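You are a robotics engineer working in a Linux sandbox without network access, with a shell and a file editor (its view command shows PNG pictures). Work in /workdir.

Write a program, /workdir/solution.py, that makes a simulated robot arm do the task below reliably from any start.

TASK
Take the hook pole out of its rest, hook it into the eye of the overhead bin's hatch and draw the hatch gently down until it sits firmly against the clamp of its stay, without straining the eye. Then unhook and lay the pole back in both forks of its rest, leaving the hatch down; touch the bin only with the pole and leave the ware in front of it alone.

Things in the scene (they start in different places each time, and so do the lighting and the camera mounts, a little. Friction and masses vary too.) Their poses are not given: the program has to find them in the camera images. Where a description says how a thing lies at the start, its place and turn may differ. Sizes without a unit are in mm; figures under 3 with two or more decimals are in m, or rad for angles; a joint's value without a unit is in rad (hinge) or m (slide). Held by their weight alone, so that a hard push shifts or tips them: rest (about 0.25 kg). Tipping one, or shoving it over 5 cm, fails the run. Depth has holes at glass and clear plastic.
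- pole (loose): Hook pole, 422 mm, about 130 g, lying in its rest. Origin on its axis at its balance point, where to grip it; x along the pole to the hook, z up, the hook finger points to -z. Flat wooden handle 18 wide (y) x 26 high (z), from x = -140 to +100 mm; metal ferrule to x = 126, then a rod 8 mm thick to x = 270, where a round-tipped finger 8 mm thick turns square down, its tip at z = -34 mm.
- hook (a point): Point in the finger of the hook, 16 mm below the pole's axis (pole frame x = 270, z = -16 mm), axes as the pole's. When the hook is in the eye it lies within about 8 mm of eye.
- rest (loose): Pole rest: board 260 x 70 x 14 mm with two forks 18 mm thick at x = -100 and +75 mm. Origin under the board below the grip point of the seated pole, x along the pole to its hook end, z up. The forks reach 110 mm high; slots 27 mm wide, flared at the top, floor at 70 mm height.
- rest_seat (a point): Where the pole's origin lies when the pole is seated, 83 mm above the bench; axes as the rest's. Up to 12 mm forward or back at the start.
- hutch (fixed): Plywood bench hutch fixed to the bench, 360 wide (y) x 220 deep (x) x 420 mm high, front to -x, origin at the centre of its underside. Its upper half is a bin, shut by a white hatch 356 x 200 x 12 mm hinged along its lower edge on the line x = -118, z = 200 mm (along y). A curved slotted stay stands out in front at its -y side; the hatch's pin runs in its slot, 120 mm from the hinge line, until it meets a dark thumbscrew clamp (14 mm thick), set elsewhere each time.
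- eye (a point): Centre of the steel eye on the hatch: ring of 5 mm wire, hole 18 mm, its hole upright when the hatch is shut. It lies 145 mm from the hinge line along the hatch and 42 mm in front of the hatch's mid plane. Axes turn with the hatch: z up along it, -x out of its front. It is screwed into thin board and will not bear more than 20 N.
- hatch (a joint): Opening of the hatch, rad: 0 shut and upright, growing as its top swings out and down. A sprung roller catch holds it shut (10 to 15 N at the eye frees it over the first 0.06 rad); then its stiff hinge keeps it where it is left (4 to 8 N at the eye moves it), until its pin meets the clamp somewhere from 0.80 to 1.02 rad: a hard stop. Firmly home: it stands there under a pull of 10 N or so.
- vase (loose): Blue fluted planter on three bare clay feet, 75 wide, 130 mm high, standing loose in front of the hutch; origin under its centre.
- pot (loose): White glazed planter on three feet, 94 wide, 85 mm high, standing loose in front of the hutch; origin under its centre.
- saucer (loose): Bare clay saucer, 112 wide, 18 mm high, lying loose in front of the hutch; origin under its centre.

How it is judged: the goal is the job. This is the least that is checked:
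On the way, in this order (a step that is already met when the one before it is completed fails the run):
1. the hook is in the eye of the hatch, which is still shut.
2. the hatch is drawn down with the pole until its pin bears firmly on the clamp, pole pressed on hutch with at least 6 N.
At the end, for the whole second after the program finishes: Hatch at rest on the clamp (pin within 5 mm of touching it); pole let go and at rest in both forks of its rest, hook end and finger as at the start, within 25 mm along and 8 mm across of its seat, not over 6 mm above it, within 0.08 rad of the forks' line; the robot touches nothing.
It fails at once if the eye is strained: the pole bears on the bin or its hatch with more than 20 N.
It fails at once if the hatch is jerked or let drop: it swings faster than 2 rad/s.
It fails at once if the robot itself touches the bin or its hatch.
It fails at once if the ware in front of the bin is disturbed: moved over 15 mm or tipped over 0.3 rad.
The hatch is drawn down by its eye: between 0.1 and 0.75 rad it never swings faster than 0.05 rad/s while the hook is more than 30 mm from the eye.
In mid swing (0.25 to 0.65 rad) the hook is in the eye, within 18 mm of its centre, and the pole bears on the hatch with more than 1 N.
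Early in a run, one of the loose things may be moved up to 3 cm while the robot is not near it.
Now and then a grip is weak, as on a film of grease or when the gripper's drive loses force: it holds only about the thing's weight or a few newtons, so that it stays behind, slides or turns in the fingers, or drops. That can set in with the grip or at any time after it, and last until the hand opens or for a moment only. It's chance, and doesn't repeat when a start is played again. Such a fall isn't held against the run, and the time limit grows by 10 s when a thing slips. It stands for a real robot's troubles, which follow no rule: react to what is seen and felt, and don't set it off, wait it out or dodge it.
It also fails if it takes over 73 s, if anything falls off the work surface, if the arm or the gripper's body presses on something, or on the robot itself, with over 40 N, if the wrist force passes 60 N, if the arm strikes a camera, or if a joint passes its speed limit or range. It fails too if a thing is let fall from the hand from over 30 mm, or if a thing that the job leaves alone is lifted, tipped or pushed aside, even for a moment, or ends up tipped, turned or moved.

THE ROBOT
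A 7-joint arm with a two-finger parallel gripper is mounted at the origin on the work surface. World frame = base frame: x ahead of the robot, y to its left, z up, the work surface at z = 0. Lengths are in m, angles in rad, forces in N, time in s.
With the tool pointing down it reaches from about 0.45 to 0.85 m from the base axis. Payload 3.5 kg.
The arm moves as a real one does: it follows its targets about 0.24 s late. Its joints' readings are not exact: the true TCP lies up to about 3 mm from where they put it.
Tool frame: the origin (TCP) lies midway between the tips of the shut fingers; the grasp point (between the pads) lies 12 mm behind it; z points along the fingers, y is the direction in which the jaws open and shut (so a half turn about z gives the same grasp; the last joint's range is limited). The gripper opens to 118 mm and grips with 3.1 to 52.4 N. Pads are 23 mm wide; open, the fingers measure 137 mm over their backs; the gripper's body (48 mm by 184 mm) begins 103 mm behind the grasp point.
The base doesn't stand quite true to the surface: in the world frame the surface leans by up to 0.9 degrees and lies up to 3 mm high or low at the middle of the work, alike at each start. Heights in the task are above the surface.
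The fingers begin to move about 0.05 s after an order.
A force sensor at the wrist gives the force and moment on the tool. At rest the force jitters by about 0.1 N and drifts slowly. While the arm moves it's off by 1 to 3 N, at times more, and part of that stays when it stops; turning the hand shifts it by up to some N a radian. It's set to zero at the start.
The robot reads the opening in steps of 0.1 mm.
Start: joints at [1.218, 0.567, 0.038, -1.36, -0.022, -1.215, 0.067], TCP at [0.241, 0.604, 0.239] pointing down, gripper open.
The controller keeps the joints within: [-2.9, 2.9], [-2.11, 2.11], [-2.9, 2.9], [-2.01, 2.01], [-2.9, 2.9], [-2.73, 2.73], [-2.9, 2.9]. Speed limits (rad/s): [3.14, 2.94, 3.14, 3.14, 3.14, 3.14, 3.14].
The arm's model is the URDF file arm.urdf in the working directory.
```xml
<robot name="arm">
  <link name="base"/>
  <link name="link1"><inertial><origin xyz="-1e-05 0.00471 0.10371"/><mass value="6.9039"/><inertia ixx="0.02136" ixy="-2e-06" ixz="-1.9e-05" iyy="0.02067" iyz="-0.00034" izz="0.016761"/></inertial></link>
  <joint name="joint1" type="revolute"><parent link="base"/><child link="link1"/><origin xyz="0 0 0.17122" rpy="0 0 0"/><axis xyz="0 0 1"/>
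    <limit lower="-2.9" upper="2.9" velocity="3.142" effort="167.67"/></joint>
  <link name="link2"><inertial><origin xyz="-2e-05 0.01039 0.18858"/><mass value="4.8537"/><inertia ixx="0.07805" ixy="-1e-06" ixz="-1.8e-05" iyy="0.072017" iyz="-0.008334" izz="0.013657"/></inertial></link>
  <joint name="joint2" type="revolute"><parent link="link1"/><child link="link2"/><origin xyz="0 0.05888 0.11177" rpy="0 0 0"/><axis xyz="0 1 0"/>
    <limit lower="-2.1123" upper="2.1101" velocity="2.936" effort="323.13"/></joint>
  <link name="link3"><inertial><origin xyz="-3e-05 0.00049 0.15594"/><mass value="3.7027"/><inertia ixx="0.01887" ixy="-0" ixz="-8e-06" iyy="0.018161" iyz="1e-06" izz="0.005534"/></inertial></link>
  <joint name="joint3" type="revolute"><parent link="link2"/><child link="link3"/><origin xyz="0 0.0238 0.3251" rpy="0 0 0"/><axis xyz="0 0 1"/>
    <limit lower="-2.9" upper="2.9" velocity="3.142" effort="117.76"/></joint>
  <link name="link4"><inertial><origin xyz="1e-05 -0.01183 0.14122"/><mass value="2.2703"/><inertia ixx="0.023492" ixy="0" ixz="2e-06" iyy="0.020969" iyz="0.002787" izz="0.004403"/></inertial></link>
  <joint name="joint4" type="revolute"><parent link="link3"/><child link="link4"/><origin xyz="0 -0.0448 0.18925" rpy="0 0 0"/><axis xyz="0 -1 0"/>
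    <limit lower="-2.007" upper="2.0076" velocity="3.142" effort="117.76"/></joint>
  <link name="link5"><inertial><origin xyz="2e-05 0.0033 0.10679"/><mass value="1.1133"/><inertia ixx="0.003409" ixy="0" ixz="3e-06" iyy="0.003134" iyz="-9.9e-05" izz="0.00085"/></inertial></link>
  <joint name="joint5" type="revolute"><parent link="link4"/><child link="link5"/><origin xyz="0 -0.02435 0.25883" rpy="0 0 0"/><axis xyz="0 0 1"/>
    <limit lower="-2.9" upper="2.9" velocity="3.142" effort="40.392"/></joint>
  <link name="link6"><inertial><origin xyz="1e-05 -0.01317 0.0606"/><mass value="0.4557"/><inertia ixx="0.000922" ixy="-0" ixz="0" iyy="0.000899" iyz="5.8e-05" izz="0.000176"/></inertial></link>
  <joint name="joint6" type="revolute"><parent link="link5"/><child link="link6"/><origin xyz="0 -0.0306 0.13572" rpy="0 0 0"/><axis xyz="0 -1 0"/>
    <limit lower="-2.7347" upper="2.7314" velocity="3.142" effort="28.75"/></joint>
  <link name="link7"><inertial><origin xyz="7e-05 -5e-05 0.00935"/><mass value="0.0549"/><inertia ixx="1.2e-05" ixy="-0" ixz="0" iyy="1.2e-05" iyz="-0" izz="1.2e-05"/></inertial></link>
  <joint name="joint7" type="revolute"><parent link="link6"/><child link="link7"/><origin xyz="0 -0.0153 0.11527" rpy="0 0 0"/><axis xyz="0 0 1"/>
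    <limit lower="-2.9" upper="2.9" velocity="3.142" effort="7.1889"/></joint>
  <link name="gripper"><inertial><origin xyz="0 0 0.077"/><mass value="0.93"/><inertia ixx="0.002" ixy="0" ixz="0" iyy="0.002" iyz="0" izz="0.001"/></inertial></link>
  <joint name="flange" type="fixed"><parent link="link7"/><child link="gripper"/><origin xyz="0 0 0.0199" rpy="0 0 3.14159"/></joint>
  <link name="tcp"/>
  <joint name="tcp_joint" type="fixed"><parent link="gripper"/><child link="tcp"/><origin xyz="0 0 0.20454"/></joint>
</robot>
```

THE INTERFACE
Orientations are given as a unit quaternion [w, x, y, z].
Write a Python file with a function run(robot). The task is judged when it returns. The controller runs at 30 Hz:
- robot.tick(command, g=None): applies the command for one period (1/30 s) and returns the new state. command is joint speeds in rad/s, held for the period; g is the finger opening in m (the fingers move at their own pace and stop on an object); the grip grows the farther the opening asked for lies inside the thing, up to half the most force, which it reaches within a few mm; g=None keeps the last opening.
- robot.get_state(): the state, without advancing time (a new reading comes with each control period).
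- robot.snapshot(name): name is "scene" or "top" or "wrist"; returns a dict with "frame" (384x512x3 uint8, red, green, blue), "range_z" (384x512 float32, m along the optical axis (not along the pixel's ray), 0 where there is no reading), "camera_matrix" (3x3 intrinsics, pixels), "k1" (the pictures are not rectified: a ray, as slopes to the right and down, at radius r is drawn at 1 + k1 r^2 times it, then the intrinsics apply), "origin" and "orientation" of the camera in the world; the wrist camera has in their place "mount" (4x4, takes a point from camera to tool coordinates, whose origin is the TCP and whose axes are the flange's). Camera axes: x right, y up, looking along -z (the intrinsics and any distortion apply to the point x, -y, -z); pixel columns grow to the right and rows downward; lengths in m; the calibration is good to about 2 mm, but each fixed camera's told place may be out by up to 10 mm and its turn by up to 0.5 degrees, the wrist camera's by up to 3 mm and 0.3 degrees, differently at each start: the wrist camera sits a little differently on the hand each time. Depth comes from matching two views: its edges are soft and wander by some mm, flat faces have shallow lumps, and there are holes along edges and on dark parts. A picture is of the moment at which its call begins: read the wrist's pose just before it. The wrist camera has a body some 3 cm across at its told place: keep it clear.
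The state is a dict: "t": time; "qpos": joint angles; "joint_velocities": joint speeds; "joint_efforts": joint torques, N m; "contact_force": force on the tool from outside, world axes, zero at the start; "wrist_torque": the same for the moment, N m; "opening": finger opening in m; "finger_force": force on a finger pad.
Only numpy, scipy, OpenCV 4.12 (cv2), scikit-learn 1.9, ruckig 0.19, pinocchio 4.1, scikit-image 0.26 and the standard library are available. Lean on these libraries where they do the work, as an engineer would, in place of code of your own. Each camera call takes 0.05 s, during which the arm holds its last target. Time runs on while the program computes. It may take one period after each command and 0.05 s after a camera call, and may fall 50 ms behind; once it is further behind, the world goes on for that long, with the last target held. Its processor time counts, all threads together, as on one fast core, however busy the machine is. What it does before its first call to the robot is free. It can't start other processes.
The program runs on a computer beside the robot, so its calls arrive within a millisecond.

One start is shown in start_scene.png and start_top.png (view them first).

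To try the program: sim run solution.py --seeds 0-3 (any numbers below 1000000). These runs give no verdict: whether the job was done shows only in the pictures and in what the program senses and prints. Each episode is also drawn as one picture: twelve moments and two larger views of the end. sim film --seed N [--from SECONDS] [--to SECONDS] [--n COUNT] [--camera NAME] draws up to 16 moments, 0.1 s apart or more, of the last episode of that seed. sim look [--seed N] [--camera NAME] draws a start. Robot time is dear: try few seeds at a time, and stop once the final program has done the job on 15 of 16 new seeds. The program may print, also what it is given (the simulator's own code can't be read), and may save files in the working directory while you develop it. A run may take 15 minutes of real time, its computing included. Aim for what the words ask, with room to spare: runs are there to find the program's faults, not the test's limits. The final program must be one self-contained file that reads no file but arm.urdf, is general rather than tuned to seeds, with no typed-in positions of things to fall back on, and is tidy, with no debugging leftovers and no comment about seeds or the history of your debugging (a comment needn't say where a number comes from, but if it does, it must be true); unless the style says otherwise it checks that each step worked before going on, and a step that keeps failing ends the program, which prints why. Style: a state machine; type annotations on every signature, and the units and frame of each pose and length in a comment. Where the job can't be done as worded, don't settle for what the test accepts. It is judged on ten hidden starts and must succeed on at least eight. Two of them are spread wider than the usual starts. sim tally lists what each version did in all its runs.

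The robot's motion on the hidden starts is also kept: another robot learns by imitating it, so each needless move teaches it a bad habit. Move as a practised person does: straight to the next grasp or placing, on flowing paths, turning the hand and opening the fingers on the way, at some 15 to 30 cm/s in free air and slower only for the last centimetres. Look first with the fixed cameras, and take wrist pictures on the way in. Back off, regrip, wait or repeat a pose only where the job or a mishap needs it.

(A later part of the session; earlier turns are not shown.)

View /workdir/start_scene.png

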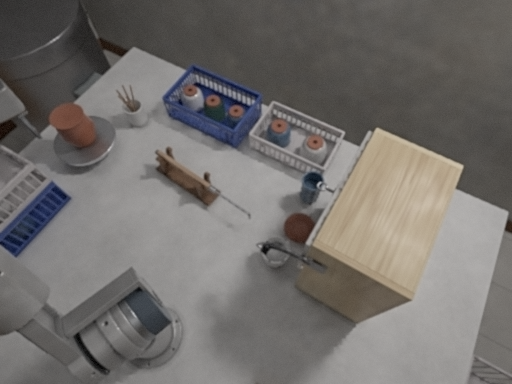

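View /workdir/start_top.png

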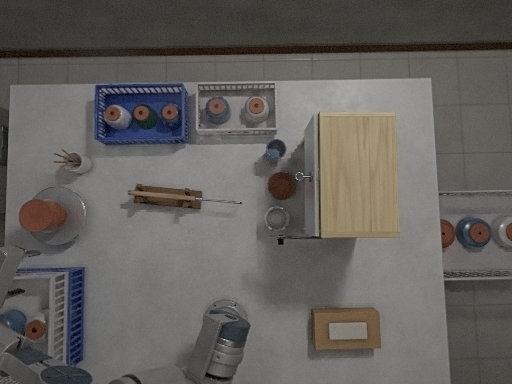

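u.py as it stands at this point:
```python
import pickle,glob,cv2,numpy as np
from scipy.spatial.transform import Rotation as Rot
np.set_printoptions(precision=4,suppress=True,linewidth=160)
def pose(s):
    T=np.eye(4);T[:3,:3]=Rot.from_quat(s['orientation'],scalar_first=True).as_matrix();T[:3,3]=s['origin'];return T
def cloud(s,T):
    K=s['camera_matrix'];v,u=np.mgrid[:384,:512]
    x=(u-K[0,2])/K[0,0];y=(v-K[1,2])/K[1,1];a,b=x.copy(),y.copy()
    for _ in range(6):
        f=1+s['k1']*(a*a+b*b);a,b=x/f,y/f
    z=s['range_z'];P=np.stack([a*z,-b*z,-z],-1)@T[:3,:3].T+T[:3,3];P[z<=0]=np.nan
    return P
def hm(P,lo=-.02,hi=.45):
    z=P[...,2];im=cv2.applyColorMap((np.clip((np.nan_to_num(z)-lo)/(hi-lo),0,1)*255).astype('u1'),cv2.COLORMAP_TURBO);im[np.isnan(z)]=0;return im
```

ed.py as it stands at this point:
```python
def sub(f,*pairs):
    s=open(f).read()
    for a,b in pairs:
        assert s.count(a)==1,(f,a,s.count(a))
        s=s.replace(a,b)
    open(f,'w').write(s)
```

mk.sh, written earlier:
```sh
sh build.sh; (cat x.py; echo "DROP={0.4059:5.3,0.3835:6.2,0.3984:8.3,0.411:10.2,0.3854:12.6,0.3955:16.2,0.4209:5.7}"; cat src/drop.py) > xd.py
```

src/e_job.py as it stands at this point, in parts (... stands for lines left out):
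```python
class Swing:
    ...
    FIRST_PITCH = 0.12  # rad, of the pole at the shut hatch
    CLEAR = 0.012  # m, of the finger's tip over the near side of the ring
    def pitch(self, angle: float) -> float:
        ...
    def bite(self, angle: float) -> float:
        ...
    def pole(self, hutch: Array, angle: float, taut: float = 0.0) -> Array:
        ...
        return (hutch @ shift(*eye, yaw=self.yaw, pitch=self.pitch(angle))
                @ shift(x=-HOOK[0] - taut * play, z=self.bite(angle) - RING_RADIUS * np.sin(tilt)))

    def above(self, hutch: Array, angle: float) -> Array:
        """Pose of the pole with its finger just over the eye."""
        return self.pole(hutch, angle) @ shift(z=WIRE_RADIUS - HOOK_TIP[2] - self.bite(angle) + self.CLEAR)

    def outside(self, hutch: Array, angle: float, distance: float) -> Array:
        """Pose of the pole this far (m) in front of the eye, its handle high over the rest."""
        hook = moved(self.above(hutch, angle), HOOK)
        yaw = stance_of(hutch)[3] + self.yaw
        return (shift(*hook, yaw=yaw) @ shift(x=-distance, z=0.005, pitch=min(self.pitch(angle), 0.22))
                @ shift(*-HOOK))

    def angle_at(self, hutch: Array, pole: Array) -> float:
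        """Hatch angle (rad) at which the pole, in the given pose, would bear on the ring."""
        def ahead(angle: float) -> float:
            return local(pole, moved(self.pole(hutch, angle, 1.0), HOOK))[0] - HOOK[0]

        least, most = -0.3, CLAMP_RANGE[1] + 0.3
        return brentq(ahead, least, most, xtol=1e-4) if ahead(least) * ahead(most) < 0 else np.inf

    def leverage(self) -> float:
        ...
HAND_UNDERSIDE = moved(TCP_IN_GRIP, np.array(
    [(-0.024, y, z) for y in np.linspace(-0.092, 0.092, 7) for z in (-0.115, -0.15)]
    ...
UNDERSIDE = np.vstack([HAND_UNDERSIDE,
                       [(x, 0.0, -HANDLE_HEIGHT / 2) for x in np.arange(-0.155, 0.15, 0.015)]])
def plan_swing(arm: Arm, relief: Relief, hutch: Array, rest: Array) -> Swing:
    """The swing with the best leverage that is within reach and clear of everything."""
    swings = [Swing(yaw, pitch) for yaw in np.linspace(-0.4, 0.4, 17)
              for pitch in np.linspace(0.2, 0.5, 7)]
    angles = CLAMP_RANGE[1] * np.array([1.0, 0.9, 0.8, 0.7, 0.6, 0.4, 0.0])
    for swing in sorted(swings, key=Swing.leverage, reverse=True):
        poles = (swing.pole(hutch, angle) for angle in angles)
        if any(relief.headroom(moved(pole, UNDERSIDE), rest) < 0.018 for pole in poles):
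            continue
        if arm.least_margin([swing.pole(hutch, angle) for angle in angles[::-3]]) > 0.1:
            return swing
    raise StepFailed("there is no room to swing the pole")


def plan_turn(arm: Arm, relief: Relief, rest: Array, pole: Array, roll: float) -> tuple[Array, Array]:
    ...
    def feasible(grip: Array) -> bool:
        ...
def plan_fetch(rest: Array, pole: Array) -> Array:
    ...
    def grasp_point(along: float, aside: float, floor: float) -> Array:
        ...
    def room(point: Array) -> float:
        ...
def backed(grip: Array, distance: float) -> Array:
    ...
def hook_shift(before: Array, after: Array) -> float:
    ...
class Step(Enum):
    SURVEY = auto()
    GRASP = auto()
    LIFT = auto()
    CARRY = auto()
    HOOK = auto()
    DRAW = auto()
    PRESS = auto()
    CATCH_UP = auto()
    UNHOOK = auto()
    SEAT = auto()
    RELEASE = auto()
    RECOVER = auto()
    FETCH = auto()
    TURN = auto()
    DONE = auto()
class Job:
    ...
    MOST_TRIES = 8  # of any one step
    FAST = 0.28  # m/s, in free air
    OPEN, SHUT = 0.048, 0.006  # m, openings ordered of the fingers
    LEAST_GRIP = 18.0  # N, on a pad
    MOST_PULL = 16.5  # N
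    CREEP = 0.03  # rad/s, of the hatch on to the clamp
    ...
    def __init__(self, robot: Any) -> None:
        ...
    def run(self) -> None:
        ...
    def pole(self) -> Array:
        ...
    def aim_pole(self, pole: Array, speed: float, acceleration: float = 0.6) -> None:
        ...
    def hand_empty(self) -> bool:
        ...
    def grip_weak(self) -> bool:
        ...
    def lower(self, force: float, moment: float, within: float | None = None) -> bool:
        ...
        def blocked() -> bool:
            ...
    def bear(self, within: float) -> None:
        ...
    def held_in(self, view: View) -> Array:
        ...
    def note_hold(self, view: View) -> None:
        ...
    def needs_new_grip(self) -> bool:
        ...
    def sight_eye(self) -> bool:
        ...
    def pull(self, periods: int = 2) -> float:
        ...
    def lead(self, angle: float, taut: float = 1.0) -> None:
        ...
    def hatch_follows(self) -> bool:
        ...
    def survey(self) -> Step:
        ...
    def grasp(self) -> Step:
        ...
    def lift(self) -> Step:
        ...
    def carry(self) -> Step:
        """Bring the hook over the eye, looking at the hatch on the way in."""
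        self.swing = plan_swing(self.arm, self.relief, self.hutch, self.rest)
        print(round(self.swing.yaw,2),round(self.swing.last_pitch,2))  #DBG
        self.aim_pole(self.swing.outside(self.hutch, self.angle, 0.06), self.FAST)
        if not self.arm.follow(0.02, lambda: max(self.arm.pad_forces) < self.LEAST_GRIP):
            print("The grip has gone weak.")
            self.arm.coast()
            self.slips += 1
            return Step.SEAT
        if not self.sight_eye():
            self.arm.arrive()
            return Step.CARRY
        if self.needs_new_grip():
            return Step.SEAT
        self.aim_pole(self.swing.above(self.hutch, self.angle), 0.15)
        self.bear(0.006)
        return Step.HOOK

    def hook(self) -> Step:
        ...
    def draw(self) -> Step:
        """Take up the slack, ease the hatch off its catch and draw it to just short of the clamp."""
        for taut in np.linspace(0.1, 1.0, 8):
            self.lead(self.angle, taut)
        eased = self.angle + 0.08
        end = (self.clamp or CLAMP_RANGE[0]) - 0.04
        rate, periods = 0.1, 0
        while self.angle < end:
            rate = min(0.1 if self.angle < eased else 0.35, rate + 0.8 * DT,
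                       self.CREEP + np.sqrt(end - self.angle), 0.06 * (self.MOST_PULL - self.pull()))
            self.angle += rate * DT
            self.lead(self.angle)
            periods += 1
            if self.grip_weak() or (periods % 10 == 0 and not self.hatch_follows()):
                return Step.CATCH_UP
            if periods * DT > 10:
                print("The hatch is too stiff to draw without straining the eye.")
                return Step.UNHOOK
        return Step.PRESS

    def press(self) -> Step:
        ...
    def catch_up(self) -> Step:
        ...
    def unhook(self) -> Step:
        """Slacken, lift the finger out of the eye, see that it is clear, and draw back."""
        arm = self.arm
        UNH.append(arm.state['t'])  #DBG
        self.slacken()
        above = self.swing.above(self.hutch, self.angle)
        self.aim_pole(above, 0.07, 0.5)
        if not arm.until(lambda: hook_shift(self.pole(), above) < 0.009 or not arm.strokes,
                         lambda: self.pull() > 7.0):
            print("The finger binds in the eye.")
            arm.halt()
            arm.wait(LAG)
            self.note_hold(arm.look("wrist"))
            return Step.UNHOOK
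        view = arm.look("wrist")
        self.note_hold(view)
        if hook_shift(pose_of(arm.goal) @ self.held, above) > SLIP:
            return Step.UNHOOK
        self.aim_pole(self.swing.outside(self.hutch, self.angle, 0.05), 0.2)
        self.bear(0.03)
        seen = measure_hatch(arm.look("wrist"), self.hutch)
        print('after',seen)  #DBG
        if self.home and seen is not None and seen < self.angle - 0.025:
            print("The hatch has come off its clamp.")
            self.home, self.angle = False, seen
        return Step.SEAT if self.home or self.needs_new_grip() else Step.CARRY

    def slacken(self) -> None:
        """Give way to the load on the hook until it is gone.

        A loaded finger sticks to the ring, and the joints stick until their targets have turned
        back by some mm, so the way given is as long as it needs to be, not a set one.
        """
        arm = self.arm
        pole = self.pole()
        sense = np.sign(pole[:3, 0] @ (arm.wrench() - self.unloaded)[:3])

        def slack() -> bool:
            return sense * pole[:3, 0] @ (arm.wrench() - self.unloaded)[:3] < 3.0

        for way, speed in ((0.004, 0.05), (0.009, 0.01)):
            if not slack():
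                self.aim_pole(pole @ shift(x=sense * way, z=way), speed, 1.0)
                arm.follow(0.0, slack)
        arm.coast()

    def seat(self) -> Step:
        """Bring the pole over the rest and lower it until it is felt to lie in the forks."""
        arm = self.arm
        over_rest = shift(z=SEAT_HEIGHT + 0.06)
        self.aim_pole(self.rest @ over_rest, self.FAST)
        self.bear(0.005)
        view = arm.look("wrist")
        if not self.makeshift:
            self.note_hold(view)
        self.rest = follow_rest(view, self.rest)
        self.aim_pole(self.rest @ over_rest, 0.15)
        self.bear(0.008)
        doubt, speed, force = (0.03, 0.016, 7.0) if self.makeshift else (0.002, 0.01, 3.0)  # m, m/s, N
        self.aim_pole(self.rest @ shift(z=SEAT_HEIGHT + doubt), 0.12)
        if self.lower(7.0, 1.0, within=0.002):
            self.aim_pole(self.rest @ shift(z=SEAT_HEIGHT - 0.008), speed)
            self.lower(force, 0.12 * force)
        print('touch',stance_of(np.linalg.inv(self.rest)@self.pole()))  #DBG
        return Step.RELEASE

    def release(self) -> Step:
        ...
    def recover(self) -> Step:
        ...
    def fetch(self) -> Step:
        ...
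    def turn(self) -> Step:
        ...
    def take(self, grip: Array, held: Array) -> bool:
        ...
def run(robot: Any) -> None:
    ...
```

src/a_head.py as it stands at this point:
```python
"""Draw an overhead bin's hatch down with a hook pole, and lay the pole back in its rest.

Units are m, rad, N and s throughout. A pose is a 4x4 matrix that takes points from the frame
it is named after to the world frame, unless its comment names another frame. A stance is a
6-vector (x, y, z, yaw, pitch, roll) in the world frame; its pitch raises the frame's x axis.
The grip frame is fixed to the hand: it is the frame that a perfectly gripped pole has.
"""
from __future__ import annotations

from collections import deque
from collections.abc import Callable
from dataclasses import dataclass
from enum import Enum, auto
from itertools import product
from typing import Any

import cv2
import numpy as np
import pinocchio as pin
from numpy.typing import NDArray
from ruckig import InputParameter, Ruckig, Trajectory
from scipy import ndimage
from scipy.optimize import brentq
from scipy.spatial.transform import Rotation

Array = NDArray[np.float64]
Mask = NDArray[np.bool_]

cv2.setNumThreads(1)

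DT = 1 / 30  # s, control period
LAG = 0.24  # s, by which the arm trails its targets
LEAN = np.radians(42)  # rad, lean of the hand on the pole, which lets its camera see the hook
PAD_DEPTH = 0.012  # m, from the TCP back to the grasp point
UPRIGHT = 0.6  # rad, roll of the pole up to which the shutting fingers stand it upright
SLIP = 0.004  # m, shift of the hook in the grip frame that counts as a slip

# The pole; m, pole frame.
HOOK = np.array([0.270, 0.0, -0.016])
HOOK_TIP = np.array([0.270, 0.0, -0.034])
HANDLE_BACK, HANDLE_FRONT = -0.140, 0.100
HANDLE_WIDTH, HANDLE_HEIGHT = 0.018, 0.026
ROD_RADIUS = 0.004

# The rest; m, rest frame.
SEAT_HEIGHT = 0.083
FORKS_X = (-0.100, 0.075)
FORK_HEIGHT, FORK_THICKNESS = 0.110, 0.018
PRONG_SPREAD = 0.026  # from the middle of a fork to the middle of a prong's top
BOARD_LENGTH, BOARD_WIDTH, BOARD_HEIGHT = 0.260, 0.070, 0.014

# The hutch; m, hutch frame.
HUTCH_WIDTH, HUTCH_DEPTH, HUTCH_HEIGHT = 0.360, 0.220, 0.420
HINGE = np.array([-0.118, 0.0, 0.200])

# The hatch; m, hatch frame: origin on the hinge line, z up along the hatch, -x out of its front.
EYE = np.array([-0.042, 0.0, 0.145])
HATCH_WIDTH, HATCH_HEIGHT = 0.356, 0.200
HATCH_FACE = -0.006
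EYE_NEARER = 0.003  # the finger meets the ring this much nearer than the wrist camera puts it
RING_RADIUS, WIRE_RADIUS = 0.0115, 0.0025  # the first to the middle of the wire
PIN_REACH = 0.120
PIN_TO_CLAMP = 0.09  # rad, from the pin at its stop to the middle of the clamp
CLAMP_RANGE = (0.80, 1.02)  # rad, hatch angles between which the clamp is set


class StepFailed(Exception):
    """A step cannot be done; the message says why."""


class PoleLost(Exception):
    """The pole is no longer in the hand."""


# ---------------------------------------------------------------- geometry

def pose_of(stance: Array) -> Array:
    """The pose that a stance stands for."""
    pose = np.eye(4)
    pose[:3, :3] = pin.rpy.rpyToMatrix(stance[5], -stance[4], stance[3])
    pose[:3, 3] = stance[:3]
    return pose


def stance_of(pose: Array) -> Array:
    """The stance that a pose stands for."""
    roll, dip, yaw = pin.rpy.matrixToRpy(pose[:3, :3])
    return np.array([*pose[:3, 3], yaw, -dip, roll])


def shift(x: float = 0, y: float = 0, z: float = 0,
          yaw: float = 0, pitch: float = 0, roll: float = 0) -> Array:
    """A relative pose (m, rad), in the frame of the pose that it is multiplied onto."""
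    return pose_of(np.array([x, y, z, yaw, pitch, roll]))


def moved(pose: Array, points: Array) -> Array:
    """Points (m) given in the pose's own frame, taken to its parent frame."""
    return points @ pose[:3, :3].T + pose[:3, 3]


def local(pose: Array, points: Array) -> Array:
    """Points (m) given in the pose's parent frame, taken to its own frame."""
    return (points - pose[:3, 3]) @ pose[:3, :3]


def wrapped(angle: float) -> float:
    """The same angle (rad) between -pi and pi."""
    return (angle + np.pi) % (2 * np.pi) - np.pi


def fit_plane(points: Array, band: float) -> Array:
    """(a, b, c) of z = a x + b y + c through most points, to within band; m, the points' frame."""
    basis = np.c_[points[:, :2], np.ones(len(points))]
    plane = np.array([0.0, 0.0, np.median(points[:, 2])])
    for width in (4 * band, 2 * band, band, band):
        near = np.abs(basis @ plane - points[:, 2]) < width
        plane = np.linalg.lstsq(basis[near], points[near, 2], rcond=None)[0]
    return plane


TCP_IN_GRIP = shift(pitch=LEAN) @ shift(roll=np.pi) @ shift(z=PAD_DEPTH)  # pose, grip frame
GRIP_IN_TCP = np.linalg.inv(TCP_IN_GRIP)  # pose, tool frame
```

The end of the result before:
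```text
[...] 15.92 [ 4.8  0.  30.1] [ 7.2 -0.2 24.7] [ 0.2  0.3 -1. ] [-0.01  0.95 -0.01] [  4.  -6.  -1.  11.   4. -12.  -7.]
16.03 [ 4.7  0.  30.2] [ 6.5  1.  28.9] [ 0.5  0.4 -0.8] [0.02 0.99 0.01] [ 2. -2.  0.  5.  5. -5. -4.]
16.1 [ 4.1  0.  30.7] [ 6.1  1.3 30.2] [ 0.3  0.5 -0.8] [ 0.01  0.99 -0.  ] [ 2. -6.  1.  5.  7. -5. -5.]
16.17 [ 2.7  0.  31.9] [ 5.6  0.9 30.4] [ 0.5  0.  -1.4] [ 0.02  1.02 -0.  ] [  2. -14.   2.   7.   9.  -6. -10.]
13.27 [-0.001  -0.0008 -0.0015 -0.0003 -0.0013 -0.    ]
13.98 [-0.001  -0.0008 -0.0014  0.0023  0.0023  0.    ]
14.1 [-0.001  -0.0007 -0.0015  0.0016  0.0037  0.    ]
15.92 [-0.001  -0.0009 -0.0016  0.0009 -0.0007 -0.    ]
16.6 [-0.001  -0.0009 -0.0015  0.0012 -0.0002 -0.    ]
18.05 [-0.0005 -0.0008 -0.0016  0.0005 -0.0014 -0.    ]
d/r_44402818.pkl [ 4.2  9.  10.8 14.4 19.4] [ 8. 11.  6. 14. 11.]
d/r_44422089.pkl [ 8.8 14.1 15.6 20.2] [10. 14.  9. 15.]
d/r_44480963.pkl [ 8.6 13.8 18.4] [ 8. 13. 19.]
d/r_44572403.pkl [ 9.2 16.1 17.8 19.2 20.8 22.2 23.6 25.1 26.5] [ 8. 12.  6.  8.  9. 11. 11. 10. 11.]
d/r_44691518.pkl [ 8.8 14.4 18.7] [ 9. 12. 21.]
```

```bash
cd /workdir; cat > t17.py <<'E'
from u import *
from lib import *
from scipy.signal import lfilter
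import sys
K=Kinematics()
L,S=pickle.load(open(sys.argv[1],'rb'));a,b=map(float,sys.argv[2:4])
t=np.array([l[2]['t'] for l in L]);c=S[0][1]['qpos']+np.cumsum([l[0] for l in L],0)/30;q=np.array([l[2]['qpos'] for l in L]);ef=np.array([l[2]['joint_efforts'] for l in L]);v=np.array([l[2]['joint_velocities'] for l in L])
g=np.array([pin.computeGeneralizedGravity(K.model,K.data,x).copy() for x in q])
tk=np.ravel(np.c_[t-1/30+1e-6,t]);tt=np.arange(0,t[-1],.002);R=[]
for j in range(7):
    ck=np.ravel(np.c_[np.r_[c[0,j],c[:-1,j]],c[:,j]]);u=np.interp(tt-.05,tk,ck)-c[0,j]
    for T in (.093,.093): k=np.exp(-.002/T);u=lfilter([1-k],[1,-k],u)
    R.append(np.interp(t,tt,u)+c[0,j])
R=np.array(R).T;m=(t>a)&(t<b);Rv=np.gradient(R,t,axis=0)
o=[t]
for j in (1,3,5):o+=[1e3*(c-q)[:,j],1e3*(R-q)[:,j],1e3*Rv[:,j],1e3*v[:,j],(ef-g)[:,j]]
print(np.array(o).T[m][::int(sys.argv[4])].round(1))
E
python3 t17.py d/r_44402818.pkl 13.5 16.1 2; python3 t17.py dd/r_42156979.pkl 47.5 48.8 1;python3 t17.py d/r_44402818.pkl 3.6 4.8 1
```

```text
[[  13.5    4.5    0.8   14.9   14.3   17.4    0.8   -0.     3.4    2.4   10.1   -0.3   -0.3    0.2   -0.1    1.9]
 [  13.6    4.7    0.9   15.7   15.1   17.5    1.1    0.2    3.6   -0.    10.4   -0.3   -0.3    0.2    0.1    1.9]
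 [  13.6    4.8    0.9   16.4   16.7   17.5    1.3    0.3    3.8    0.6   10.6   -0.2   -0.3    0.2    0.6    1.9]
 [  13.7    4.5    0.9   16.7   16.4   17.4    1.4    0.5    4.     1.1   11.    -0.2   -0.2    0.1   -1.1    1.9]
 [  13.8    4.     0.9   15.9   16.4   17.2    1.5    0.7    3.9   -0.2   11.3   -0.2   -0.2    0.1   -0.4    1.9]
 [  13.8    3.2    0.8   13.7   14.2   17.     1.5    0.9    3.6   -0.2   11.5   -0.2   -0.1    0.     0.7    1.9]
 [  13.9    2.3    0.8   10.6   10.8   16.7    1.5    1.     3.     0.1   11.8   -0.1   -0.1   -0.    -0.7    1.9]
 [  14.     1.4    0.8    7.     6.4   16.7    1.5    1.2    2.2    1.    11.9   -0.1   -0.1   -0.1   -1.6    1.9]
 [  14.1    0.5    0.8    1.6    1.1   17.     1.4    1.3    1.     1.4   12.    -0.2   -0.1   -0.2   -1.     1.9]
 [  14.2    0.1    0.8   -1.4    0.2   16.1    1.1    1.3    0.2   -0.3   12.1   -0.2   -0.1   -0.2   -0.6    1.9]
 [  14.3   -2.6    0.7   -3.5   -1.2   14.7   -0.5    1.3   -1.2   -0.2   11.9   -0.7   -0.1   -0.6   -0.6    1.9]
 [  14.4   -6.5    0.2  -12.3    1.1    9.1   -2.8    1.1   -6.7   -0.2   11.    -1.5   -0.2   -2.3   -1.4    1.8]
 [  14.4   -9.    -1.   -25.4   -0.2   -1.7   -4.3    0.4  -14.7   -0.4    9.1   -2.    -0.5   -4.8    0.3    1.7]
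 [  14.5   -9.4   -3.1  -32.2    0.5  -13.    -4.5   -0.8  -18.8   -0.6    6.8   -2.1   -0.8   -6.2   -1.2    1.5]
 [  14.6   -9.8   -5.1  -28.2    0.7  -20.6   -4.7   -2.   -16.5    0.     5.1   -2.2   -1.3   -5.5   -0.8    1.4]
 [  14.6  -10.4   -6.3  -21.6  -12.5  -19.2   -5.2   -3.   -12.4   -0.5    3.8   -2.4   -1.6   -4.3   -0.5    1.3]
 [  14.7  -10.4   -6.5  -18.2  -17.4  -17.8   -5.7   -3.7  -10.     0.9    2.8   -2.7   -1.9   -3.7   -0.1    1.2]
 [  14.8  -10.3   -6.5  -16.9  -16.5  -17.4   -6.2   -4.3   -8.8   -0.4    1.8   -3.    -2.2   -3.5    1.2    1. ]
 [  14.8  -10.3   -6.5  -16.4  -16.1  -17.6   -6.7   -4.9   -8.2    0.1    0.9   -3.2   -2.4   -3.5    0.5    1. ]
 [  14.9  -10.3   -6.5  -16.2  -15.8  -17.7   -7.2   -5.5   -7.8   -0.9    0.1   -3.5   -2.7   -3.5    1.2    0.9]
 [  15.   -10.3   -6.5  -16.2  -16.1  -17.8   -7.7   -6.    -7.7    0.5   -0.8   -3.8   -2.9   -3.5    1.3    0.8]
 [  15.   -10.3   -6.6  -16.2  -16.1  -17.9   -8.2   -6.5   -7.6    0.5   -1.6   -4.    -3.2   -3.6    0.6    0.7]
 [  15.1  -10.4   -6.6  -16.2  -16.3  -17.9   -8.7   -7.    -7.5    0.8   -2.5   -4.3   -3.4   -3.6   -1.8    0.6]
 [  15.2  -10.4   -6.6  -16.2  -14.6  -18.    -9.2   -7.5   -7.4    1.9   -3.3   -4.6   -3.7   -3.6    1.4    0.5]
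 [  15.2  -10.4   -6.6  -16.2  -16.3  -18.1   -9.7   -8.    -7.4    0.1   -4.1   -4.8   -4.    -3.6   -0.4    0.4]
 [  15.3   -9.6   -6.6  -15.8  -15.3  -18.    -9.8   -8.5   -7.2    0.1   -5.    -4.9   -4.3   -3.6    0.8    0.3]
 [  15.4   -8.4   -6.3  -13.2  -26.7  -20.9   -9.3   -8.5   -6.   -19.2   -6.8   -5.3   -4.6   -3.     2.1   -0.3]
 [  15.4   -7.4   -4.9  -10.1  -35.8  -18.9   -6.6   -7.2   -3.4  -26.2   -7.4   -7.2   -4.8   -3.4   -0.6   -0.9]
 [  15.5   -8.1   -3.2  -11.   -34.5  -18.    -2.    -5.5    2.1  -23.3   -6.9  -11.9   -5.2   -9.4   -1.1   -1.6]
 [  15.6  -10.3   -1.9  -19.3  -35.2  -19.5    3.4   -4.1   13.1   -4.7   -6.7  -18.5   -5.7  -25.7  -47.5   -2.3]
 [  15.6  -12.8   -1.   -33.1  -44.1  -21.     8.4   -2.7   28.6   -0.2   -4.5  -22.3   -3.8  -49.9  -75.4   -2.1]
 [  15.7  -14.2   -0.4  -47.1  -56.9  -21.2   13.5   -0.2   44.1   -0.7    0.7  -25.    -2.4  -74.2  -90.1   -2.2]
 [  15.8  -14.1    0.2  -57.   -66.1  -20.3   17.7    3.1   56.     2.2    8.2  -26.5   -2.9  -92.2  -51.1   -3.2]
 [  15.8  -11.8    0.8  -60.2  -69.4  -19.3   17.6    4.4   61.    69.6    8.3  -23.9   -2.8  -98.9 -128.9   -3. ]
 [  15.9   -8.1    1.3  -54.7  -61.9  -16.5   13.3    3.4   56.7   75.     7.8  -15.5    0.2  -91.  -134.    -1.9]
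 [  16.    -2.6    1.9  -32.4  -31.6  -14.1    6.2    1.6   34.3   46.7    7.2   -6.7    0.5  -54.5  -48.8   -2. ]
 [  16.1   -3.4    1.7  -22.1  -15.9  -15.6    4.6    1.    22.5   28.2    7.4   -4.7    0.3  -35.3  -31.5   -2. ]]
[[  47.5    1.9    1.1    5.7    5.9   16.6    1.4    0.9    2.4    1.4   11.6    1.7    1.7    0.2   -1.2    2.6]
 [  47.6    1.4    1.1    3.4    3.5   16.6    1.3    1.1    1.9    0.    11.7    1.7    1.7   -0.1   -0.1    2.6]
 [  47.6    0.8    1.1    2.5    2.1   16.6    1.     1.1    1.6    1.    11.8    1.8    1.7   -0.1    0.4    2.7]
 [  47.7   -0.8    1.1    1.2    0.7   16.5    0.1    1.1    1.     0.7   11.8    2.2    1.7    0.1    1.     2.6]
 [  47.7   -3.2    1.1   -1.6   -0.2   15.8   -1.2    1.2   -0.6    0.1   11.7    2.8    1.7    0.6   -0.8    2.6]
 [  47.8   -6.1    1.    -7.2   -0.7   13.    -2.7    1.1   -3.7   -0.5   11.3    3.4    1.8    1.9   -0.1    2.7]
 [  47.8   -8.8    0.6  -15.7    0.1    7.9   -4.2    0.9   -8.4    0.6   10.5    4.1    1.9    3.9   -1.8    2.7]
 [  47.8  -11.1   -0.   -25.8   -0.1    0.9   -5.4    0.5  -14.     0.1    9.4    4.6    2.     6.2    0.3    2.8]
 [  47.8  -12.4   -1.1  -35.5   -0.1   -7.4   -6.1   -0.   -19.2    0.3    8.     4.8    2.3    8.4   -0.1    2.9]
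 [  47.9  -13.    -2.4  -42.6   -0.4  -15.9   -6.2   -0.7  -23.    -0.4    6.4    4.7    2.6   10.     0.7    3.1]
 [  47.9  -13.5   -3.9  -45.6   -2.1  -22.2   -6.    -1.6  -24.4   -0.4    5.     4.1    2.9   10.3   -0.     3.3]
 [  48.   -14.    -5.1  -44.9  -17.2  -23.    -5.5   -2.4  -23.2    0.3    3.8    2.8    3.2    8.9   -1.1    3.4]
 [  48.   -14.7   -5.8  -42.3  -28.6  -21.4   -4.8   -3.1  -19.9   -1.5    2.9    0.7    3.5    5.3    0.1    3.4]
 [  48.   -15.8   -6.1  -40.   -33.9  -19.9   -3.6   -3.7  -15.1   -0.7    2.4   -2.3    3.6   -0.7   -0.5    3.4]
 [  48.   -17.3   -6.2  -39.5  -37.4  -19.2   -2.2   -4.1   -9.1   -0.7    2.3   -6.1    3.5   -9.6   -1.2    3.2]
 [  48.1  -19.1   -6.3  -41.6  -40.7  -19.4   -0.5   -4.3   -2.3   -0.2    2.6  -10.5    3.   -21.5   -1.2    2.8]
 [  48.1  -21.    -6.3  -46.2  -44.   -20.2    1.3   -4.2    5.2   -1.1    3.3  -15.3    2.   -35.8    1.     2.2]
 [  48.2  -22.9   -6.4  -52.6  -50.3  -21.1    3.3   -3.9   13.    -0.7    4.5  -20.2    0.6  -51.5   -0.1    1.4]
 [  48.2  -24.5   -6.4  -59.9  -57.8  -21.7    5.3   -3.4   20.6   -0.3    6.1  -25.2   -1.4  -67.4   -1.9    0.4]
 [  48.2  -25.8   -6.5  -67.2  -65.7  -21.9    7.3   -2.6   27.8    1.     8.1  -29.8   -3.5  -82.5  -35.9   -0.3]
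 [  48.2  -26.8   -6.5  -74.   -73.8  -21.9    9.3   -1.6   34.2    1.    10.4  -33.5   -5.1  -95.9  -38.7   -1. ]
 [  48.3  -27.5   -6.5  -79.7  -79.8  -21.5   11.2   -0.5   39.7   16.4   11.7  -36.6   -6.7 -107.4  -76.8   -1.5]
 [  48.3  -27.8   -6.5  -84.4  -85.9  -21.2   12.3   -0.    44.4   38.1   11.2  -38.    -7.2 -116.8 -120.    -1.4]
 [  48.4  -27.6   -6.4  -87.9  -90.6  -20.5   12.7    0.2   48.2   44.1   11.2  -38.    -6.9 -124.1 -131.1   -1.2]
 [  48.4  -26.9   -6.3  -89.9  -92.8  -19.7   12.8    0.3   51.    44.6   11.4  -36.9   -6.6 -128.9 -144.8   -1. ]
 [  48.4  -25.5   -6.2  -90.   -94.4  -18.8   12.4    0.5   52.5   45.3   12.   -34.7   -6.  -130.7 -150.3   -0.7]
 [  48.4  -23.6   -6.1  -87.9  -93.   -17.9   11.7    0.9   52.5   43.1   12.4  -31.5   -5.4 -129.  -146.3   -0.5]
 [  48.5  -21.6   -5.9  -83.5  -88.4  -16.8   10.9    1.2   50.8   42.3   12.8  -28.    -5.  -123.5 -133.2   -0.4]
 [  48.5  -20.    -5.8  -77.2  -81.3  -15.7   10.     1.4   47.5   40.4   13.   -24.6   -4.7 -114.3 -124.6   -0.3]
 [  48.6  -19.4   -5.7  -70.2  -72.7  -15.3    9.5    1.6   43.3   36.9   13.3  -21.6   -4.4 -102.8 -112.    -0. ]
 [  48.6  -20.3   -5.6  -64.4  -64.2  -15.6    9.6    1.9   39.    31.    13.6  -19.6   -4.2  -90.4  -96.1    0.1]
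 [  48.6  -22.9   -5.7  -61.8  -58.6  -17.    10.4    2.1   35.8   27.7   14.1  -18.6   -4.   -79.1  -82.1    0.2]
 [  48.6  -27.1   -5.8  -64.2  -58.   -19.3   11.9    2.4   34.4   25.5   14.5  -18.7   -3.9  -70.5  -76.6    0.2]
 [  48.7  -32.7   -6.   -72.6  -63.1  -22.4   14.1    2.7   35.7   26.7   15.2  -19.8   -3.7  -65.7  -73.     0.3]
 [  48.7  -39.4   -6.4  -87.2  -76.1  -25.6   17.1    3.1   39.9   28.6   15.8  -21.5   -3.4  -65.1  -76.5    0.4]
 [  48.8  -47.    -6.7 -107.5  -96.3  -28.7   20.6    3.4   47.    34.4   16.7  -23.9   -3.   -68.6  -84.5    0.6]
 [  48.8  -54.9   -7.1 -132.6 -121.6  -31.5   24.7    3.8   56.9   46.2   17.5  -26.8   -2.5  -75.8  -89.1    0.7]]
[[   3.6    1.9    0.8    9.3    3.4   17.1   -0.3   -0.4    0.6   -0.6   -6.6    0.8   -0.     7.6    8.3    1.8]
 [   3.6    1.8    1.     7.     3.1   17.4   -0.3   -0.3    0.5    0.3   -6.6    0.6   -0.     5.7    5.2    1.8]
 [   3.7    1.7    1.1    5.3    2.9   17.5   -0.3   -0.3    0.4   -0.    -6.5    0.5   -0.     4.3    4.9    1.8]
 [   3.7    1.6    1.2    3.9    2.7   17.6   -0.3   -0.3    0.3   -0.1   -6.5    0.3   -0.     3.2    2.7    1.8]
 [   3.8    1.5    1.2    2.9    3.4   17.6   -0.3   -0.3    0.2    0.2   -6.4    0.2   -0.     2.4    2.2    1.8]
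 [   3.8    1.4    1.2    2.2    2.1   17.6   -0.3   -0.3    0.2    0.4   -6.4    0.2   -0.     1.7    1.9    1.8]
 [   3.8    1.3    1.1    1.6    0.6   17.6   -0.3   -0.3    0.1    6.2   -6.3    0.2    0.     1.3   -8.     1.8]
 [   3.8    1.3    1.2    1.2   -0.3   18.4   -0.3   -0.3    0.1    0.7   -6.3    0.2    0.1    0.9   -4.2    1.8]
 [   3.9    1.3    1.2    0.9   -0.6   18.7   -0.3   -0.3    0.1    0.1   -6.2    0.3    0.2    0.7   -2.9    1.8]
 [   3.9    1.3    1.3    0.6    0.1   19.    -0.3   -0.3    0.1   -0.3   -6.2    0.3    0.2    0.5    0.7    1.8]
 [   4.     1.3    1.3    0.5   -1.3   19.3   -0.3   -0.3    0.     0.7   -6.1    0.3    0.3    0.4   -0.4    1.9]
 [   4.     1.4    1.3    0.3   -1.2   19.3   -0.3   -0.3    0.     0.1   -6.2    0.3    0.3    0.3    2.6    1.8]
 [   4.     1.3    1.3    0.2   -0.2   19.4   -0.3   -0.3    0.    -0.3   -6.1    0.3    0.3    0.2   -0.2    1.8]
 [   4.     1.1    1.3    0.1   -0.1   19.4   -0.3   -0.3    0.    -0.2   -6.1    0.1    0.3    0.1    1.     1.9]
 [   4.1    0.7    1.4   -0.1   -0.2   19.3   -0.2   -0.3    0.     0.7   -6.1   -0.4    0.3   -0.1    0.7    1.9]
 [   4.1   -0.3    1.3   -0.9   -0.2   18.9   -0.1   -0.3    0.2    0.4   -6.1   -1.3    0.3   -1.    -0.5    1.8]
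 [   4.2   -1.9    1.3   -2.9   -1.    17.9    0.2   -0.3    0.4    0.1   -6.1   -3.     0.3   -2.9    0.8    1.8]
 [   4.2   -4.3    1.1   -6.5   -0.6   15.8    0.5   -0.3    0.9    0.3   -6.    -5.4    0.1   -6.6    0.3    1.7]
 [   4.2   -7.5    0.8  -12.4    0.3   12.1    1.    -0.2    1.8    0.7   -5.8   -8.6   -0.2  -12.5    0.     1.5]
 [   4.2  -11.3    0.3  -20.9   -0.2    6.4    1.8   -0.2    3.2    0.1   -5.5  -12.6   -0.7  -21.1    0.2    1.1]
 [   4.3  -16.    -0.5  -31.9    0.1   -1.8    2.7   -0.     5.    -0.8   -5.1  -17.5   -1.6  -32.4    1.2    0.6]
 [   4.3  -21.2   -1.8  -45.2    0.2  -12.7    3.9    0.2    7.5   -0.3   -4.6  -23.2   -2.9  -46.3   -0.1   -0.1]
 [   4.4  -26.9   -3.5  -60.4   -7.6  -22.6    5.4    0.5   10.7   -0.1   -3.8  -29.6   -4.7  -62.4   -5.9   -0.9]
 [   4.4  -32.4   -5.2  -76.7  -30.1  -30.9    7.1    0.9   14.7    1.2   -2.6  -36.2   -6.9  -80.3  -12.2   -2.2]
 [   4.4  -36.9   -6.4  -93.3  -67.2  -36.1    9.1    1.5   19.3   -1.9   -0.8  -41.5   -8.1  -99.  -105.4   -2.5]
 [   4.4  -40.2   -6.9 -109.3 -107.4  -37.    11.2    2.3   24.5    1.3    1.5  -44.1   -7.  -117.6 -162.9   -2.2]
 [   4.5  -42.    -6.6 -123.9 -142.2  -34.5   13.4    3.2   30.1   -0.8    4.3  -45.7   -5.5 -135.3 -179.5   -2.1]
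 [   4.5  -46.4   -5.7 -136.8 -170.8  -30.9   17.5    4.2   36.3   -0.1    7.6  -51.7   -4.2 -152.1 -184.8   -2.1]
 [   4.6  -38.8   -2.5 -154.6 -203.8  -22.2   18.8    5.7   49.    69.8   10.   -45.3   -1.9 -179.  -210.1   -2. ]
 [   4.6  -36.2   -0.9 -153.8 -196.8  -16.7   17.4    4.8   51.4   82.8    8.7  -43.3   -1.3 -180.5 -190.7   -1.9]
 [   4.7  -33.7    0.4 -151.9 -186.4  -15.8   14.7    3.7   52.8   84.6    8.1  -40.7   -1.  -180.1 -187.7   -2. ]
 [   4.7  -31.7    1.3 -150.5 -174.8  -15.3   10.8    2.7   52.2   78.8    7.8  -36.9   -0.7 -178.4 -189.3   -2. ]
 [   4.7  -30.2    2.  -147.1 -163.3  -15.1    5.6    2.    47.1   66.4    7.5  -32.    -0.4 -170.9 -180.9   -2. ]
 [   4.8  -29.4    2.4 -143.  -151.3  -15.3   -0.7    1.4   36.5   51.4    7.2  -26.5   -0.2 -158.1 -163.5   -1.9]]
```

```bash
cd /workdir; python3 - <<'E'
from ed import sub
s=open('src/e_job.py').read()
i=s.index('    def slacken(self)');j=s.index('    def seat(self)')
s=s[:i]+'''    def slacken(self) -> None:
        """Give way to the load on the hook until it is gone.

        A loaded finger sticks to the ring, and loaded joints stick until their targets have gone
        back by several mm; that lead is taken back as soon as the load lets go.
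        """
        arm = self.arm
        pole = self.pole()
        sense = np.sign(pole[:3, 0] @ (arm.wrench() - self.unloaded)[:3])

        def slack() -> bool:
            return sense * pole[:3, 0] @ (arm.wrench() - self.unloaded)[:3] < 4.5

        if slack():
            return
        for way, speed in ((0.005, 0.05), (0.016, 0.012)):
            self.aim_pole(pole @ shift(x=sense * way), speed, 1.5)
            if not arm.follow(0.0005, slack):
                break
        arm.coast()
        self.aim_pole(pole @ shift(x=sense * 0.003), 0.1, 3.0)

'''+s[j:]
open('src/e_job.py','w').write(s)
sub('src/e_job.py',("lambda: self.pull() > 7.0","lambda: self.pull(3) > 9.0"),
("else (0.002, 0.01, 3.0)","else (0.004, 0.008, 3.0)"),("self.lower(7.0, 1.0, within=0.002)","self.lower(7.0, 1.0, within=0.001)"))
E
sh mk.sh; rm d/r_44*; sim run x.py --seeds 0,6,8,9 | grep -v -e drawn -e printed
```

```text
seed 0: ran (25.13 s)
  peaks (forces smoothed over 0.04 s; joint_speed as a share of its limit): {'wrist_N': 12.66, 'joint_speed': 0.55}
    SURVEY 0.0; GRASP 2.02; LIFT 3.98; The grip has gone weak.
    RELEASE 4.28; seated [ 0.009  -0.0009  0.0828  0.0006 -0.0019  0.    ]
    GRASP 5.48; LIFT 7.27; held [ 0.001  -0.0007 -0.0014 -0.0023 -0.0009 -0.    ] 26.14541530609131
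    CARRY 7.8; 0.0 0.5
    HOOK 10.23; DRAW 11.55; PRESS 15.88; pressed [ 0.9533  0.9838  3.73   13.4074 13.4995] [0.012 0.003 0.003 0.005 0.004 0.007 0.007 0.01  0.012 0.021 0.027 0.023 0.026]
    UNHOOK 17.32; after 0.9779258213866866
    SEAT 19.48; prong [-0.0004 -0.0013] [0.0153 0.0138]
    touch [-0.0003  0.0004  0.0831  0.0001 -0.0006  0.0012]
    RELEASE 22.58; seated [ 0.0001  0.0003  0.0828  0.0047 -0.0016  0.    ]
    Done: the hatch is on its clamp and the pole is in its rest.
    unhook F [14 14 14 13 12  8  5  2  0  1  0  0  1  0  1  0  1  1  1  2  1  1  0]
    gap 0.133 saved d/r_46024534.pkl
seed 6: ran (21.38 s)
  peaks (forces smoothed over 0.04 s; joint_speed as a share of its limit): {'wrist_N': 13.09, 'joint_speed': 0.6}
    SURVEY 0.0; GRASP 1.98; LIFT 3.88; held [ 0.0005 -0.0012 -0.0007  0.0007  0.0012  0.    ] 26.190011501312256
    CARRY 4.42; 0.0 0.5
    HOOK 6.65; DRAW 7.97; PRESS 12.48; pressed [ 0.9955  1.0293  3.4581 13.1403 13.1403] [0.009 0.006 0.004 0.003 0.007 0.005 0.007 0.013 0.014 0.016 0.021 0.019 0.019]
    UNHOOK 13.77; after 1.0199065527363191
    SEAT 16.0; prong [ 0.     -0.0027] [0.0158 0.0141]
    touch [-0.0006  0.0002  0.0832  0.0008 -0.0006  0.0011]
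    RELEASE 18.8; seated [-0.0011  0.0001  0.083  -0.0096 -0.0026  0.    ]
    Done: the hatch is on its clamp and the pole is in its rest.
    unhook F [13 13 14 14 13 10  5  2  0  0  1  1  1  1  1  1  1  1  1  1  2  0  1]
    gap 0.083 saved d/r_45970654.pkl
seed 8: ran (23.03 s)
  peaks (forces smoothed over 0.04 s; joint_speed as a share of its limit): {'wrist_N': 12.46, 'joint_speed': 0.58}
    SURVEY 0.0; GRASP 2.18; LIFT 4.15; held [-0.      0.0011 -0.0001 -0.0051 -0.0011 -0.    ] 26.198523938655853
    CARRY 4.68; -0.3 0.5
    HOOK 7.12; DRAW 8.43; PRESS 12.73; pressed [ 0.9665  0.973   3.6254 12.3843 12.3843] [ 0.01  -0.007 -0.006 -0.003 -0.     0.005  0.008  0.011  0.015  0.014  0.017  0.022  0.014  0.016]
    UNHOOK 15.32; after 0.9917576423939264
    SEAT 17.58; prong [-0.0008  0.0011] [0.0151 0.015 ]
    touch [-0.0007 -0.0001  0.0841  0.0011 -0.0008  0.0009]
    RELEASE 20.48; seated [-0.0001 -0.0008  0.0835 -0.0064 -0.0035  0.    ]
    Done: the hatch is on its clamp and the pole is in its rest.
    unhook F [12 13 13 13 13 10  6  3  1  0  0  1  0  1  1  1  1  1  1  1  0  0  2]
    gap 0.083 saved d/r_45984805.pkl
seed 9: ran (22.13 s)
  peaks (forces smoothed over 0.04 s; joint_speed as a share of its limit): {'wrist_N': 12.22, 'joint_speed': 0.58}
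    SURVEY 0.0; GRASP 2.18; LIFT 4.12; held [-0.0005 -0.0012 -0.0006  0.      0.0011  0.    ] 26.19840234518051
    CARRY 4.65; 0.0 0.5
    HOOK 6.85; DRAW 8.17; PRESS 12.43; pressed [ 0.9419  0.9529  2.1895 12.8833 12.8833] [0.008 0.001 0.001 0.002 0.002 0.006 0.003 0.007 0.008 0.01  0.014 0.012 0.008 0.009]
    UNHOOK 14.75; after 0.9573912892563278
    SEAT 16.88; prong [-0.0003  0.0008] [0.0149 0.014 ]
    touch [-0.0009 -0.0002  0.0837  0.0015 -0.0008  0.0009]
    RELEASE 19.58; seated [-0.0002 -0.0014  0.0832 -0.016  -0.002   0.    ]
    Done: the hatch is on its clamp and the pole is in its rest.
    unhook F [13 13 12 10  8  7  1  0  0  0  1  0  1  1  1  0  1  1  1  1  0  0  1]
    gap 0.083 saved d/r_46073972.pkl
4 run
```

```bash
cd /workdir; python3 - <<'E'
from ed import sub
sub('src/e_job.py',("CLAMP_RANGE[0]) - 0.04\n","CLAMP_RANGE[0]) - 0.05\n"),
('''    def angle_at(''','''    def low_poses(self, hutch: Array) -> Iterator[Array]:
        """Poses of the pole wherever its handle is low: late in the swing and on the way out."""
        for angle in np.linspace(CLAMP_RANGE[1], 0.4, 7):
            yield self.pole(hutch, angle)
        for angle, share in product(CLAMP_RANGE, (0.0, 0.2, 0.4, 0.6)):
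            yield pose_of((1 - share) * stance_of(self.above(hutch, angle))
                          + share * stance_of(self.outside(hutch, angle)))

    def angle_at('''),
('''    def outside(self, hutch: Array, angle: float, distance: float) -> Array:
        """Pose of the pole this far (m) in front of the eye, its handle high over the rest."""''','''    def outside(self, hutch: Array, angle: float) -> Array:
        """Pose of the pole a little in front of the eye, its handle high over the rest."""'''),
("shift(x=-distance, z=0.005,","shift(x=-0.055, z=0.005,"),
("self.swing.outside(self.hutch, self.angle, 0.06)","self.swing.outside(self.hutch, self.angle)"),
("self.swing.outside(self.hutch, self.angle, 0.05)","self.swing.outside(self.hutch, self.angle)"),
('''    angles = CLAMP_RANGE[1] * np.array([1.0, 0.9, 0.8, 0.7, 0.6, 0.4, 0.0])
''',''),
('''        poles = (swing.pole(hutch, angle) for angle in angles)
        if any(relief.headroom(moved(pole, UNDERSIDE), rest) < 0.018 for pole in poles):
''','''        if any(relief.headroom(moved(pole, UNDERSIDE), rest) < 0.018
               for pole in swing.low_poses(hutch)):
'''),
("[swing.pole(hutch, angle) for angle in angles[::-3]]","[swing.pole(hutch, angle) for angle in (0.0, CLAMP_RANGE[1])]"))
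sub('src/a_head.py',("import Callable","import Callable, Iterator"))
E
sh mk.sh; cat > t18.py <<'E'
from u import *
from lib import *
import time
class R:
    def get_state(s):return {'qpos':np.array([1.218, 0.567, 0.038, -1.36, -0.022, -1.215, 0.067]),'t':0}
fs=sorted(glob.glob('d/start*'));rng=np.random.default_rng(1);rel=[]
for f in fs:
    v=View(pickle.load(open(f,'rb'))['top'],np.eye(4));b=v.bench();rel.append((b,Relief(v,b,find_rest(v,b))))
out=[]
for k in range(150):
    b,rl=rel[k%8];a=Arm(R())
    rest=b@shift(rng.uniform(.38,.63),rng.uniform(.17,.40),yaw=rng.uniform(-2,-1.15))
    h=b@shift(rng.uniform(.41,.6),rng.uniform(-.57,-.41),yaw=rng.uniform(-2.05,-1.4))
    g=rest@shift(z=.083);m0=a.least_margin([g@shift(z=.08),g])
    st=a.goal;ch=a.change_to(g@shift(z=.05))
    for s in np.linspace(0,1,15):a.joints=a.kinematics.solve(pose_of(st+s*ch),a.joints)
    a.goal=st+ch;t=time.process_time()
    try: s=plan_swing(a,rl,h,rest);o=(s.yaw,s.last_pitch)
    except StepFailed:o=(9,9)
    out.append((*o,m0,time.process_time()-t))
    if o[1]<.42 or o[0]==9 or m0<.05:print(np.array(out[-1]),stance_of(rest)[[0,1,3]],stance_of(h)[[0,1,3]])
out=np.array(out);print(np.percentile(out[:,3],[50,90,100]),np.percentile(abs(out[:,0]),[50,75,90]))
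L,S=pickle.load(open('d/r_45970654.pkl','rb'));K=a.kinematics
t=np.array([l[2]['t'] for l in L]);P=np.array([K.tcp(l[2]['qpos'])[:3,3] for l in L]);v=np.linalg.norm(np.gradient(P,t,axis=0),axis=1)
im=np.full((400,1500,3),255,'u1');cv2.polylines(im,[np.c_[t*70,390-v*1000].astype('i4')],False,(200,0,0),2)
for k in range(4):cv2.line(im,(0,390-k*100),(1500,390-k*100),(180,180,180))
for k in range(22):cv2.putText(im,str(k),(k*70,15),0,.5,(0,0,0))
cv2.imwrite('m.png',im)
E
OMP_NUM_THREADS=1 python3 t18.py
```

View /workdir/m.png

```text
[ 0.2     0.5    -0.0078  0.0067] [ 0.4278  0.1887 -1.273 ] [ 0.5736 -0.4297 -1.7433]
[0.25   0.45   0.0277 0.009 ] [ 0.4485  0.1716 -1.4511] [ 0.5468 -0.4363 -1.8668]
[ 9.      9.     -0.5344  0.405 ] [ 0.5524  0.2851 -1.9346] [ 0.5028 -0.5359 -1.9638]
[ 9.      9.     -0.4032  0.4305] [ 0.4754  0.2859 -1.9858] [ 0.5038 -0.4145 -1.8645]
[ 9.      9.     -0.373   0.5508] [ 0.4707  0.345  -1.9775] [ 0.4949 -0.5105 -1.74  ]
[-0.15    0.5     0.0289  0.018 ] [ 0.3885  0.2129 -1.4265] [ 0.5184 -0.5446 -1.4311]
[0.05   0.25   0.3593 0.0917] [ 0.6186  0.3532 -1.4292] [ 0.5705 -0.4198 -2.0354]
[ 9.      9.     -0.377   0.4001] [ 0.4095  0.2528 -1.9205] [ 0.5239 -0.5283 -1.8782]
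[0.     0.25   0.0403 0.0401] [ 0.4521  0.1924 -1.3702] [ 0.5336 -0.4729 -2.0279]
[0.     0.3    0.1693 0.0402] [ 0.4341  0.2654 -1.6062] [ 0.5781 -0.5193 -2.0361]
[ 9.      9.     -0.6393  0.2956] [ 0.5865  0.1842 -1.921 ] [ 0.593  -0.4494 -1.8304]
[-0.05    0.3     0.1668  0.0341] [ 0.413   0.2589 -1.7117] [ 0.5761 -0.503  -1.9967]
[ 9.      9.     -0.6831  0.3836] [ 0.6117  0.3131 -1.9009] [ 0.4315 -0.4954 -1.9902]
[ 9.      9.     -0.4824  0.5796] [ 0.538   0.3117 -1.9728] [ 0.5634 -0.4441 -1.4551]
[ 0.25    0.3    -0.0168  0.0322] [ 0.4029  0.2183 -1.157 ] [ 0.548  -0.4311 -2.0179]
[ 9.      9.     -0.4341  0.5867] [ 0.5184  0.3829 -1.9983] [ 0.4408 -0.4547 -1.7936]
[0.     0.25   0.1625 0.0678] [ 0.4319  0.2992 -1.3388] [ 0.5866 -0.4302 -1.9619]
[0.     0.3    0.1491 0.0275] [ 0.401   0.2419 -1.7831] [ 0.5518 -0.5125 -1.9933]
[ 9.      9.     -0.4326  0.6001] [ 0.4239  0.1863 -1.9367] [ 0.4231 -0.5556 -1.5079]
[ 0.      0.3    -0.0021  0.0388] [ 0.4391  0.1781 -1.3453] [ 0.5906 -0.5338 -1.9443]
[-0.1     0.3     0.3489  0.0182] [ 0.5954  0.3819 -1.2052] [ 0.5221 -0.4896 -2.0256]
[ 9.      9.     -0.3948  0.5826] [ 0.4344  0.2844 -1.9168] [ 0.5075 -0.4434 -1.4009]
[-0.15    0.5     0.0412  0.0128] [ 0.4409  0.2377 -1.1865] [ 0.4787 -0.5237 -1.5821]
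[0.35   0.3    0.1811 0.0654] [ 0.4881  0.2329 -1.7082] [ 0.5988 -0.417  -1.9956]
[ 9.      9.     -0.3661  0.4391] [ 0.4588  0.3355 -1.97  ] [ 0.4168 -0.5628 -1.4855]
[0.     0.5    0.0108 0.0035] [ 0.3995  0.2017 -1.3622] [ 0.5441 -0.5403 -1.5126]
[0.     0.25   0.379  0.0278] [ 0.5579  0.3705 -1.769 ] [ 0.5363 -0.4218 -2.021 ]
[ 9.      9.     -0.4158  0.4524] [ 0.4926  0.3825 -1.9395] [ 0.4396 -0.4143 -1.4564]
[0.     0.25   0.2582 0.0478] [ 0.4167  0.3939 -1.7744] [ 0.5795 -0.4252 -2.0346]
[0.     0.5    0.0242 0.0032] [ 0.3824  0.2452 -1.2084] [ 0.5604 -0.508  -1.4923]
[ 9.      9.     -0.7499  0.5556] [ 0.623   0.3627 -1.9917] [ 0.4999 -0.4757 -1.4728]
[0.3    0.25   0.0413 0.1027] [ 0.5057  0.1878 -1.2065] [ 0.5908 -0.4921 -2.0153]
[-0.05    0.5     0.0364  0.006 ] [ 0.3904  0.1949 -1.559 ] [ 0.458  -0.5243 -1.568 ]
[ 9.      9.     -0.4968  0.3817] [ 0.516   0.3215 -1.9022] [ 0.434  -0.4139 -1.5161]
[-0.1     0.3     0.3021  0.0122] [ 0.52    0.3262 -1.7285] [ 0.5738 -0.5048 -1.9537]
[0.0085 0.0928 0.6001] [0.15 0.35 0.4 ]
```

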